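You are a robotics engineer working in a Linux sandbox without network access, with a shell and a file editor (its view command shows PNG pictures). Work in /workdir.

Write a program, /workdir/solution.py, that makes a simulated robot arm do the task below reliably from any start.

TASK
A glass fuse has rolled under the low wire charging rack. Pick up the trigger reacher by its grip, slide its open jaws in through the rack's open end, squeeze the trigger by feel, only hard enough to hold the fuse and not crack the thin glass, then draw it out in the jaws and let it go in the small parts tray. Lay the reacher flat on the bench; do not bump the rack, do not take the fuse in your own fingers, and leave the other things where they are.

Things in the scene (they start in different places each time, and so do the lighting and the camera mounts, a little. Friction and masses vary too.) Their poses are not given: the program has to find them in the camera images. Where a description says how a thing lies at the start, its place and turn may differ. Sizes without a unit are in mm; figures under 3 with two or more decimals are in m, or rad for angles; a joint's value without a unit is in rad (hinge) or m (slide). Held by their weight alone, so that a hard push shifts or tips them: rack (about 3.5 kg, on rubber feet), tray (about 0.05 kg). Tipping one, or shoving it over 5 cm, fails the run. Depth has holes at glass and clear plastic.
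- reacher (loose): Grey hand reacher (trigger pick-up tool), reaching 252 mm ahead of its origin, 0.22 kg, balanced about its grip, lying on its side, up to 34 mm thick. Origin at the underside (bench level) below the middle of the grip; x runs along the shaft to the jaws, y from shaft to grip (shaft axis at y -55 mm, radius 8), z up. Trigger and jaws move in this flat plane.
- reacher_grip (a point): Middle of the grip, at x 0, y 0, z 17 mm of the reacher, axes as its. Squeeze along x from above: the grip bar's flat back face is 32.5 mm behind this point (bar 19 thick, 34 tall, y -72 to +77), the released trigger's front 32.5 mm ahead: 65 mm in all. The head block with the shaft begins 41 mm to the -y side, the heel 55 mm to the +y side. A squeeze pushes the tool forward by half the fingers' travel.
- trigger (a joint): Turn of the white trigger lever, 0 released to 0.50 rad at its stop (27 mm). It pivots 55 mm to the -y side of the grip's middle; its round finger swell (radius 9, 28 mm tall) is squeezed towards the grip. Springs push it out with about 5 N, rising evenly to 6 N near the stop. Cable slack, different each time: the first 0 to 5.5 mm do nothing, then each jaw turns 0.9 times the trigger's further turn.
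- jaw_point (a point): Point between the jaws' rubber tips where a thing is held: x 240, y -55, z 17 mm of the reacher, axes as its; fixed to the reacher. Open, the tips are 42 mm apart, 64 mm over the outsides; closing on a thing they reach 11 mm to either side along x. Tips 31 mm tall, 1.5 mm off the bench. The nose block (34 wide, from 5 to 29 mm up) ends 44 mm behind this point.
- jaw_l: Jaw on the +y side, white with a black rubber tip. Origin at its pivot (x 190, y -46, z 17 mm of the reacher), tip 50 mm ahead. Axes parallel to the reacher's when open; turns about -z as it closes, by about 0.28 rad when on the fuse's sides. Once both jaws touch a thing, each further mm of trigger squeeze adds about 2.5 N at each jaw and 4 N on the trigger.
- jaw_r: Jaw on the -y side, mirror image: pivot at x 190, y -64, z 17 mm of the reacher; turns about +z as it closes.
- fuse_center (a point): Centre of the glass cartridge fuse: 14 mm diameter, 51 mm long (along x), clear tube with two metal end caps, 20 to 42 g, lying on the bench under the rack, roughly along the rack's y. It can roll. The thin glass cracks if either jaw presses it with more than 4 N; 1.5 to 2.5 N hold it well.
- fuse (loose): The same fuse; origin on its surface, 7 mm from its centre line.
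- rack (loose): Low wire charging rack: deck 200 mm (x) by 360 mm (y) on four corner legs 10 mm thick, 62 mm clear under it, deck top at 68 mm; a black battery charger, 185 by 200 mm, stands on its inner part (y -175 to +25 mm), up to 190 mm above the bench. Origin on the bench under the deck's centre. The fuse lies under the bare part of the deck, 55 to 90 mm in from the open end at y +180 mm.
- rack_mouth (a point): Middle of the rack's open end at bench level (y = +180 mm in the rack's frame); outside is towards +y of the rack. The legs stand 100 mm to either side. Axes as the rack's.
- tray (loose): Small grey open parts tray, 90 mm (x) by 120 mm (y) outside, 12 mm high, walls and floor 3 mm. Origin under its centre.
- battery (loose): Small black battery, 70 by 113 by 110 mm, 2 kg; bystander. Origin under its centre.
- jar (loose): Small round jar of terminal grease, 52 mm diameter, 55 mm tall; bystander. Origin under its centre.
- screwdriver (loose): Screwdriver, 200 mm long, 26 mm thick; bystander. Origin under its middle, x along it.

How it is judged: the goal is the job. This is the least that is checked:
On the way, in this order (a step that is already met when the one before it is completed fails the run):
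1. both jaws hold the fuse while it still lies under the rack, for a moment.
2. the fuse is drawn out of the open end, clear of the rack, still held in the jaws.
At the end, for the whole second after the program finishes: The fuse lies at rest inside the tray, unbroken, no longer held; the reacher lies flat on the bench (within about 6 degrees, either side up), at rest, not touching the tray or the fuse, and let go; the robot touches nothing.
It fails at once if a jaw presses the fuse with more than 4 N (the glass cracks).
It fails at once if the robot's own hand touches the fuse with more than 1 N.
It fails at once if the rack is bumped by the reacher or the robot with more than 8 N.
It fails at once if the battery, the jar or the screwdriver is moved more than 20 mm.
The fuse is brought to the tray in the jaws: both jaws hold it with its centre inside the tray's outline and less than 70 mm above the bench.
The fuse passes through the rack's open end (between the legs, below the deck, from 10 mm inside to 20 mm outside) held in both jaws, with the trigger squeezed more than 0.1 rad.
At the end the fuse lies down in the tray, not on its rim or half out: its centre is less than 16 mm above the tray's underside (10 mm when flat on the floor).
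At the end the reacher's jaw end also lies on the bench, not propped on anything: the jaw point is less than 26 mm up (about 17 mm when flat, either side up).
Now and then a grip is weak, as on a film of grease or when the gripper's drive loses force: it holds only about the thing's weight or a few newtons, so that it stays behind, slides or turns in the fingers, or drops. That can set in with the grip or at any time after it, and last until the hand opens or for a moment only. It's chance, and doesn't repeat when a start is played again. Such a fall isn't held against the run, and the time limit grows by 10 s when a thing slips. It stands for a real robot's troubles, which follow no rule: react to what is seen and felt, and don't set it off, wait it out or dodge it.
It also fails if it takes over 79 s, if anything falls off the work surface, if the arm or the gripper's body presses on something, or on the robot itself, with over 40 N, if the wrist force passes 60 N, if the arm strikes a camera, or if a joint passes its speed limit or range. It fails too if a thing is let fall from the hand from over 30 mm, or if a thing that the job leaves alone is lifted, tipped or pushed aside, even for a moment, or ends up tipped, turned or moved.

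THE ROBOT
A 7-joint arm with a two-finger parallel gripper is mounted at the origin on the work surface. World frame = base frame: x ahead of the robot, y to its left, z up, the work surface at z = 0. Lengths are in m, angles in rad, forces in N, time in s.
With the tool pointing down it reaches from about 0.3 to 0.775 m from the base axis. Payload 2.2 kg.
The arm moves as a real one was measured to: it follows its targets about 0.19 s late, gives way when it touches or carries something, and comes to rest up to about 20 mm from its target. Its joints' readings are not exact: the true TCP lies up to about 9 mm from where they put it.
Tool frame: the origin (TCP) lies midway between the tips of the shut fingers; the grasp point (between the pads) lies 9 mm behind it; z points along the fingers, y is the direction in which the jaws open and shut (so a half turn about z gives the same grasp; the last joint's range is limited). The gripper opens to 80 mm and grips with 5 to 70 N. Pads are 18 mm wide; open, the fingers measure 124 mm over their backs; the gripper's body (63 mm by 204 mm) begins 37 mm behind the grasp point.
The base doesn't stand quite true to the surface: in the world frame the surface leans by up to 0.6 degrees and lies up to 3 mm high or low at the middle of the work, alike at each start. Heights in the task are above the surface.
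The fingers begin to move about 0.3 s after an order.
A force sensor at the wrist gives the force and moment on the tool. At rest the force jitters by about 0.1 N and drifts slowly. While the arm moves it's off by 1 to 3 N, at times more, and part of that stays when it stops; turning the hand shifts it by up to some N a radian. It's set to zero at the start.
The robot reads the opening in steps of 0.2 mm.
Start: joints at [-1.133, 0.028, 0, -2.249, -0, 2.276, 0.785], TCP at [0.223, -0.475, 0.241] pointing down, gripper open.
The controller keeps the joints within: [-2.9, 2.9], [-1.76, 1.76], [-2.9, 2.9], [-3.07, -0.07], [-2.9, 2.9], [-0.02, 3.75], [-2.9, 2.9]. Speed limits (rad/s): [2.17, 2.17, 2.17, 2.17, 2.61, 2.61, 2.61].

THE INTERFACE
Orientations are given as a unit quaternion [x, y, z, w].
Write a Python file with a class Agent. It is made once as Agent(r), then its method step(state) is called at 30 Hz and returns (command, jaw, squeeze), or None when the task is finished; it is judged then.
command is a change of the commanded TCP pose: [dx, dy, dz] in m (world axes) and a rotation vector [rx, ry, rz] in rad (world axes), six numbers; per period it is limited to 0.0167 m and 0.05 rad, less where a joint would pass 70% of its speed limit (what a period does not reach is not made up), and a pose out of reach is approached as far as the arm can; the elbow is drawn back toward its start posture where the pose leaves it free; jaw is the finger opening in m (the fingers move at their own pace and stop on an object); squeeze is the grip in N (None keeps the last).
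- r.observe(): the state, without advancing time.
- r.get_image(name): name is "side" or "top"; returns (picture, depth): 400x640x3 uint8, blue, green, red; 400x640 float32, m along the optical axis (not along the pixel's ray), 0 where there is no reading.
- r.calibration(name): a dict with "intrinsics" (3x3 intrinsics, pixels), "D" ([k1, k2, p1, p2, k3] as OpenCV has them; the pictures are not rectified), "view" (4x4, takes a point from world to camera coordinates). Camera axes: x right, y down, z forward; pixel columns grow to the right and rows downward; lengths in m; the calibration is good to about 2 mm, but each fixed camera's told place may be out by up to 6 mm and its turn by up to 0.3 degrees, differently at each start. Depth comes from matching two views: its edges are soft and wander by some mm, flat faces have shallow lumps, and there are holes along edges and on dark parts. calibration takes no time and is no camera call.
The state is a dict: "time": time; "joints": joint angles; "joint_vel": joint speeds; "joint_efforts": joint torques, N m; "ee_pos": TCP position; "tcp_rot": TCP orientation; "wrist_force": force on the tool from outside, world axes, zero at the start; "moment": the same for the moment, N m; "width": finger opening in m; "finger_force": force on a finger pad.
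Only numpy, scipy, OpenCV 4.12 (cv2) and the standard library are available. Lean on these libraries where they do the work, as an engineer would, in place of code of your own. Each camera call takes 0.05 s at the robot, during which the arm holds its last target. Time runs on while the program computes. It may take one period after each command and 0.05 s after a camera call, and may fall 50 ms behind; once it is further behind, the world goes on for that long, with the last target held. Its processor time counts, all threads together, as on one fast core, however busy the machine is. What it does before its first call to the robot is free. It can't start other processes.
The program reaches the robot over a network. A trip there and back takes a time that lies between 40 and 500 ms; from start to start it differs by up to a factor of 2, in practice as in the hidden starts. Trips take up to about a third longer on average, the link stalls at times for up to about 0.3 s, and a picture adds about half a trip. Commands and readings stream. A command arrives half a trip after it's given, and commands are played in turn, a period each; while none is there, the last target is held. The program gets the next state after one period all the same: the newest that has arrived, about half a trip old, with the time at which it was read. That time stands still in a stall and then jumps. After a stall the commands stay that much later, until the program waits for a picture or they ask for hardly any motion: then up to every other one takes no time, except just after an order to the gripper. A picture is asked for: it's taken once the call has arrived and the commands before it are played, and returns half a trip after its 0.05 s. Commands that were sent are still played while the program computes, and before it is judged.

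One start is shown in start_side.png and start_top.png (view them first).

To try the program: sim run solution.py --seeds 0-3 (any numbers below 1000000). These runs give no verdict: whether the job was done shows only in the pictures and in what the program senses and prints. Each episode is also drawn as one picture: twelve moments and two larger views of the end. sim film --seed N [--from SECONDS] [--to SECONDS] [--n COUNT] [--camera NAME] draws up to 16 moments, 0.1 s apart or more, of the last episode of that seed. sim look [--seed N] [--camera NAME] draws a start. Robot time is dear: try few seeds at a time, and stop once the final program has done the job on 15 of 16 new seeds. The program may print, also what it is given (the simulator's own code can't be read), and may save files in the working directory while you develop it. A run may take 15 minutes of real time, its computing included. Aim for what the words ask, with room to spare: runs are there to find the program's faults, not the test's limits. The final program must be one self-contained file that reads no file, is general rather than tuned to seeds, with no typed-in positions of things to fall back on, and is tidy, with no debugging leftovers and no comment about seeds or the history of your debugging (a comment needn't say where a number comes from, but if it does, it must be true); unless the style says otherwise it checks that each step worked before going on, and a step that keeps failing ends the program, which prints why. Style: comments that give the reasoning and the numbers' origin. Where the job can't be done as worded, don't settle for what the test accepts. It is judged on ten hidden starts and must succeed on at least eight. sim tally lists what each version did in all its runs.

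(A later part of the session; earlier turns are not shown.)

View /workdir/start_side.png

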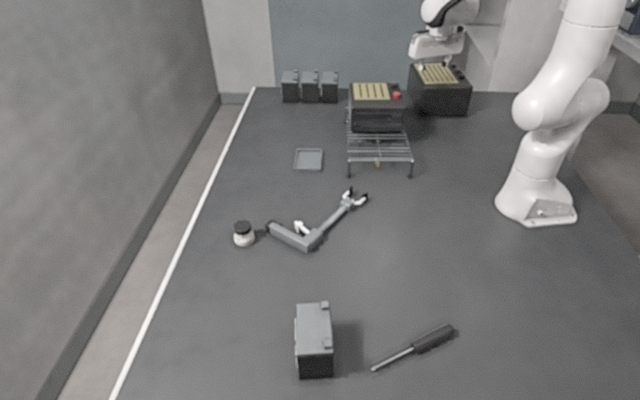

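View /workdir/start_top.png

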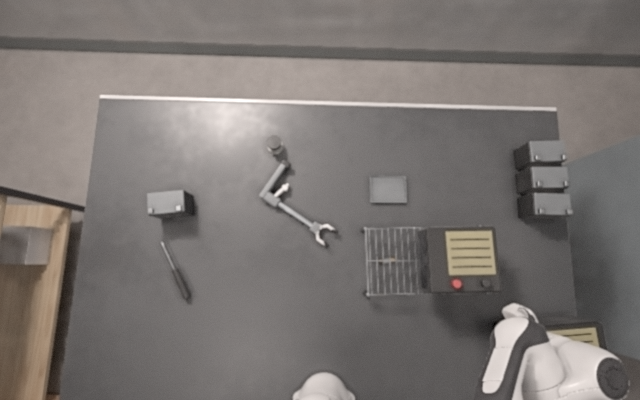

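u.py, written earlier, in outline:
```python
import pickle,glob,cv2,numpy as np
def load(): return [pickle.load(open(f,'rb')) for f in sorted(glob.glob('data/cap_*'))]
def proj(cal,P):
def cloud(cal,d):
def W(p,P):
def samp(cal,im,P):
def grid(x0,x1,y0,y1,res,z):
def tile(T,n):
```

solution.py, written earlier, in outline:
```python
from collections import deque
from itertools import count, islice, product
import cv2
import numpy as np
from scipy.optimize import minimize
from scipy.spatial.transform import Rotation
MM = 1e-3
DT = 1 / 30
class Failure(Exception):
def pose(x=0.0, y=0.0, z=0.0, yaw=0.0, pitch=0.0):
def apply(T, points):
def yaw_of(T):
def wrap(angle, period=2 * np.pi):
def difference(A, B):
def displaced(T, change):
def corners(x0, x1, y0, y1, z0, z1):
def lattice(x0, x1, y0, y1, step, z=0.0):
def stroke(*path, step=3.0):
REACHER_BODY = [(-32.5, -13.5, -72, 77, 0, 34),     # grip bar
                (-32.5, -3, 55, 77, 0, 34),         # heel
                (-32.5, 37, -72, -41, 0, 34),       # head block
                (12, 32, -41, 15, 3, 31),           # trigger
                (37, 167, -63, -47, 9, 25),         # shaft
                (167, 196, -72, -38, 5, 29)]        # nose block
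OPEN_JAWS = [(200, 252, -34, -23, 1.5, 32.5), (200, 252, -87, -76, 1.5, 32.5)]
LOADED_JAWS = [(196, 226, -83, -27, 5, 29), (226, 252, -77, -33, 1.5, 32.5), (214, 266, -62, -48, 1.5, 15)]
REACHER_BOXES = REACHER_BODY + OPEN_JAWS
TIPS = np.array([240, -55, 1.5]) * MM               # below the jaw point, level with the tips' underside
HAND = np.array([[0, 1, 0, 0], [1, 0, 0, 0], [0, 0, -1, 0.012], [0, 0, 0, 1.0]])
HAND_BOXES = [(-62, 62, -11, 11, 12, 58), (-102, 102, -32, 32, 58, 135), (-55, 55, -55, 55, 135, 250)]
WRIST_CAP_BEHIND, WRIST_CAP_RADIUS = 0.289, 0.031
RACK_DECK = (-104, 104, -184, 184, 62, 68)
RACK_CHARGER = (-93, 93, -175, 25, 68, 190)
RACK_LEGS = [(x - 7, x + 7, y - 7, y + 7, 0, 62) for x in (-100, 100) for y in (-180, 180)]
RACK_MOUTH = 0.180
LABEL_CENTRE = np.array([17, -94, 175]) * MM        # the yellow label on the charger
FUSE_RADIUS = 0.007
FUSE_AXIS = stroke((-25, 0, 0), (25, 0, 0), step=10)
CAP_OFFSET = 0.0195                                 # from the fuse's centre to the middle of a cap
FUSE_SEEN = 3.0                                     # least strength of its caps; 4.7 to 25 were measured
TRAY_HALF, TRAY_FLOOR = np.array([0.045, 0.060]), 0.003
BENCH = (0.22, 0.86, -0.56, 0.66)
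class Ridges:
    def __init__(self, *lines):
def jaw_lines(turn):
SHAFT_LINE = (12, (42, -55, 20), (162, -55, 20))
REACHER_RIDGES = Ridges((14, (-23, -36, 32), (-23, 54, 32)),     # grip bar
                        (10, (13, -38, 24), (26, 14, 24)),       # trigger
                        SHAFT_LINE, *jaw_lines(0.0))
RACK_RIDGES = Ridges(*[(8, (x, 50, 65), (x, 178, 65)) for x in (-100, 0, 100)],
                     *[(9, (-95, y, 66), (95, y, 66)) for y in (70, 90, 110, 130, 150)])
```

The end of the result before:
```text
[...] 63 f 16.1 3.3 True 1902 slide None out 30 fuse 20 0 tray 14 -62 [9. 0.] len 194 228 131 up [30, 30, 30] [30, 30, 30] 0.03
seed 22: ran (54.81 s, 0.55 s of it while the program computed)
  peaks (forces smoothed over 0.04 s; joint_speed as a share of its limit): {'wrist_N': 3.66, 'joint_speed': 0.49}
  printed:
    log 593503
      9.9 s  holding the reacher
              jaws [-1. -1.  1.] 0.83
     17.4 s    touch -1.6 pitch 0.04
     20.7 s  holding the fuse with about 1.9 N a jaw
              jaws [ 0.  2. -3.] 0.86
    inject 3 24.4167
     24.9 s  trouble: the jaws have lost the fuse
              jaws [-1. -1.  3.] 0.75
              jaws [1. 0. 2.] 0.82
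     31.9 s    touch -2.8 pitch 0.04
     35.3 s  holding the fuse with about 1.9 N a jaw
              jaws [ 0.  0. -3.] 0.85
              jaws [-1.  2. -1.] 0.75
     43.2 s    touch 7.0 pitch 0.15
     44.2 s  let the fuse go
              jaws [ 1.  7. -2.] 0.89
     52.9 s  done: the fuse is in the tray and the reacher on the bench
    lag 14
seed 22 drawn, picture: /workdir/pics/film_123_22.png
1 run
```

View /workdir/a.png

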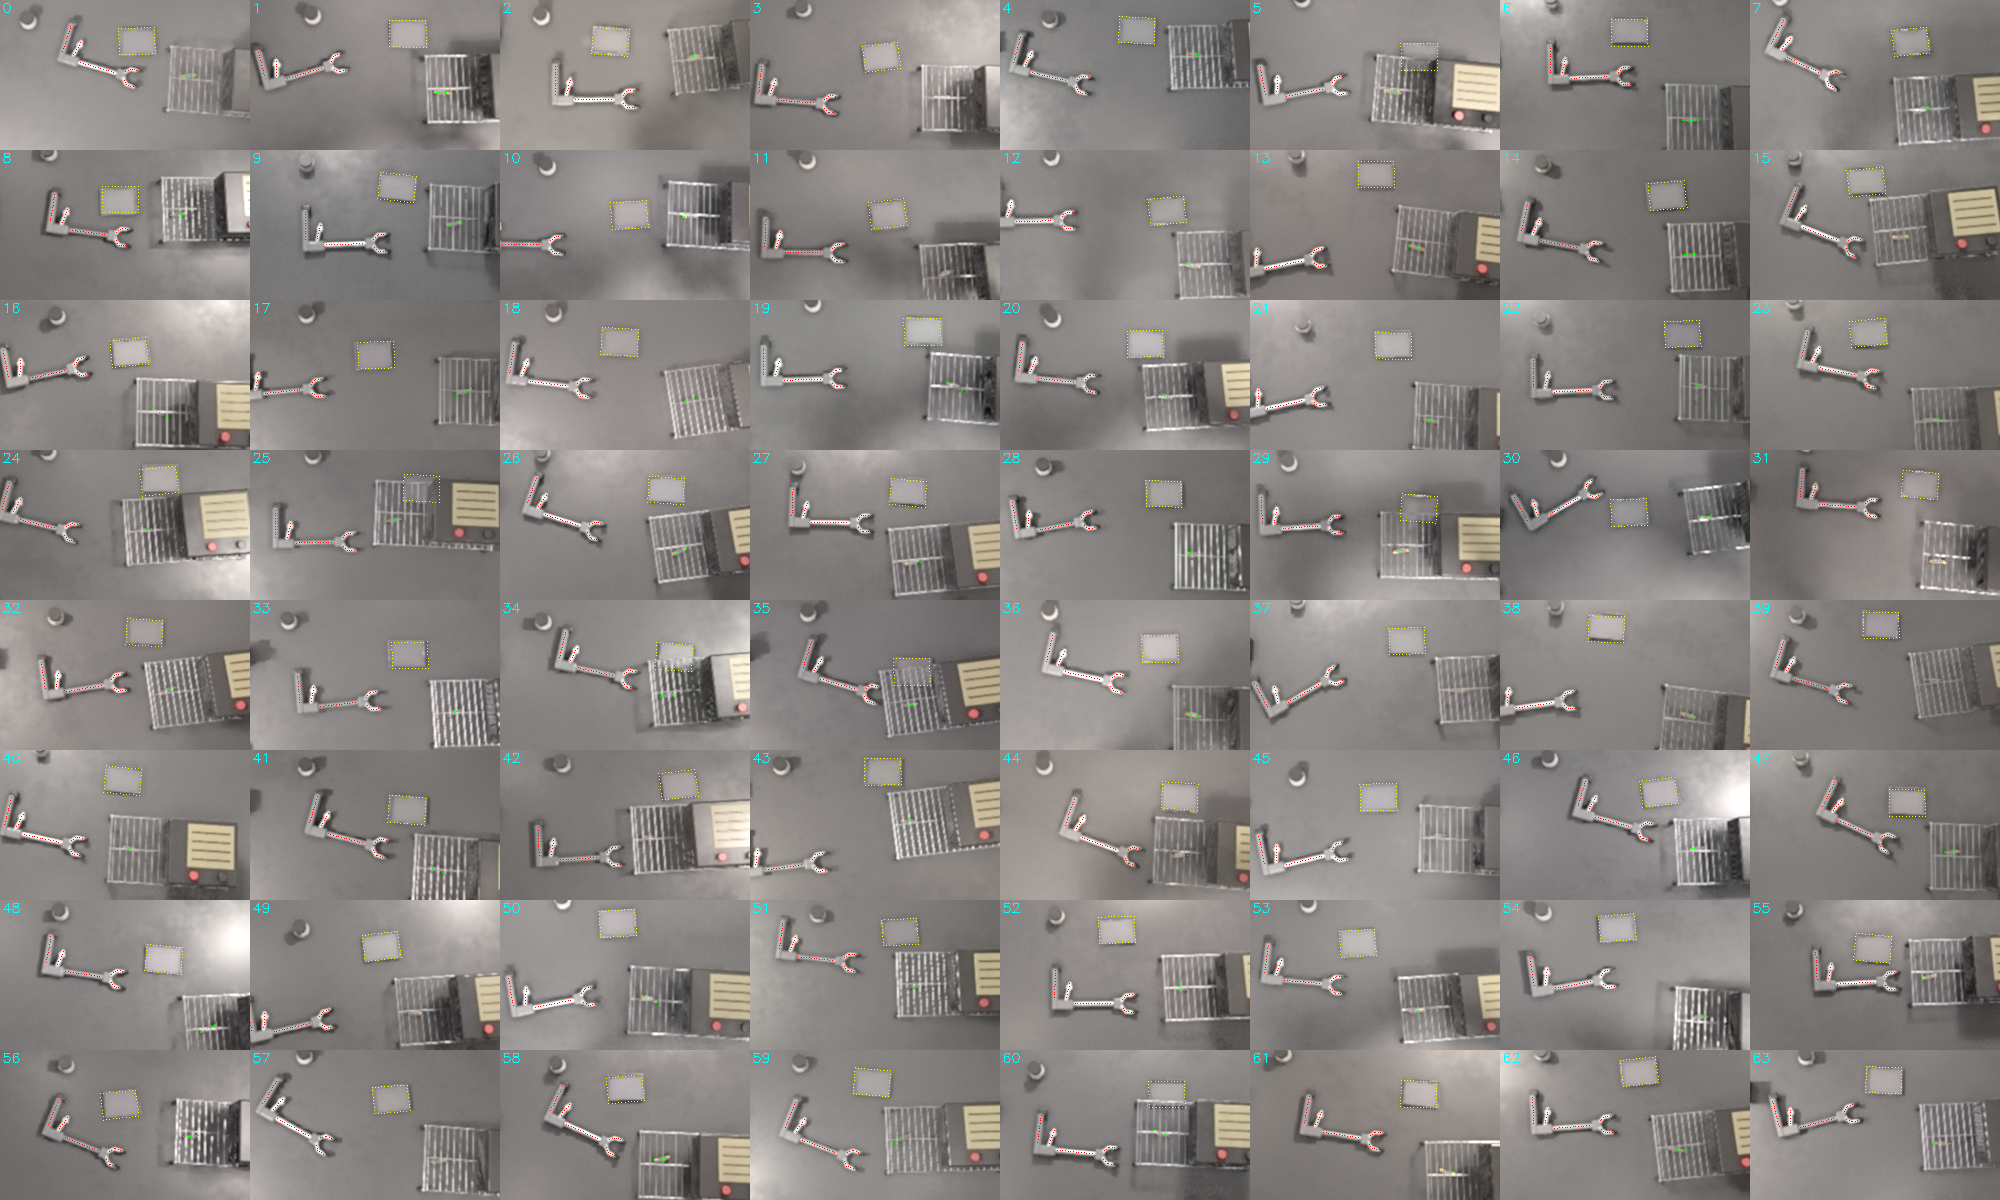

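```bash
cd /workdir; cat > z.py <<'E'
from u import load,tile
from solution import *
D=load()
class R:
    def __init__(s,d): s.d=d
    def calibration(s,n): return s.d[n+'_cal']
    def get_image(s,n): return s.d[n][1]
def mark(im,F,P,x0,y0,s,col):
    for x,y,_ in apply(np.linalg.inv(F),P): cv2.circle(im,(int((x-x0)/s),int((y-y0)/s)),1,col,-1)
T=[]
for i in (16,24,42,59,18,34,52,41):
    r=R(D[i]);top,side=[Camera(r,n).shoot() for n in('top','side')];rack=find_rack(top)
    f,st=find_fuse(top,rack,rack@pose(z=.007),(-.085,.085,.06,.16),np.radians(np.arange(30,151,6)));F=rack@pose(z=.007)
    fr=np.linalg.inv(rack)@f;print(i,st,fr[:2,3].round(3),np.degrees(yaw_of(fr)).round())
    G=apply(F,lattice(-.06,.0595,.05,.1695,.0005))
    for p in(top,side):
        a=p.sample(p.bgr,G).astype(np.uint8);w=np.dstack([np.clip(p.sample(p.warm_spots(),G)*14+60,0,255)]*3).astype(np.uint8)
        mark(w,F,apply(f,[(.0195,0,0),(-.0195,0,0)]),-.06,.05,.0005,(0,0,255));T+=[a,w]
cv2.imwrite('a.png',tile(T,8));T=[]
for i in (5,25,29,34,35,60):
    r=R(D[i]);top,side=[Camera(r,n).shoot() for n in('top','side')];rack=find_rack(top);tr=find_tray([top,side],rack,find_reacher(top,rack));F=rack@pose(z=.008)
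    G=apply(F,lattice(-.03,.1995,-.03,.2195,.0005))
    for p in(top,side):
        a=cv2.normalize(p.sample(p.bgr,G),None,0,300,cv2.NORM_MINMAX).clip(0,255).astype(np.uint8);mark(a,F,apply(tr,stroke((-45,-60,8),(45,-60,8),(45,60,8),(-45,60,8),(-45,-60,8),step=12)),-.03,-.03,.0005,(0,255,255));T.append(a)
cv2.imwrite('b.png',tile(T,4))
E
python3 z.py
```

View /workdir/a.png

View /workdir/b.png

```text
16 3.9608054161071777 [-0.     0.104] 62.0
24 2.8297483921051025 [0.011 0.119] 91.0
42 4.30837345123291 [0.012 0.112] 90.0
59 4.176600456237793 [0.006 0.129] 112.0
18 4.821909427642822 [0.003 0.107] 94.0
34 5.19261360168457 [-0.009  0.121] 95.0
52 5.96248722076416 [0.001 0.12 ] 63.0
41 6.316088676452637 [0.001 0.107] 71.0
```

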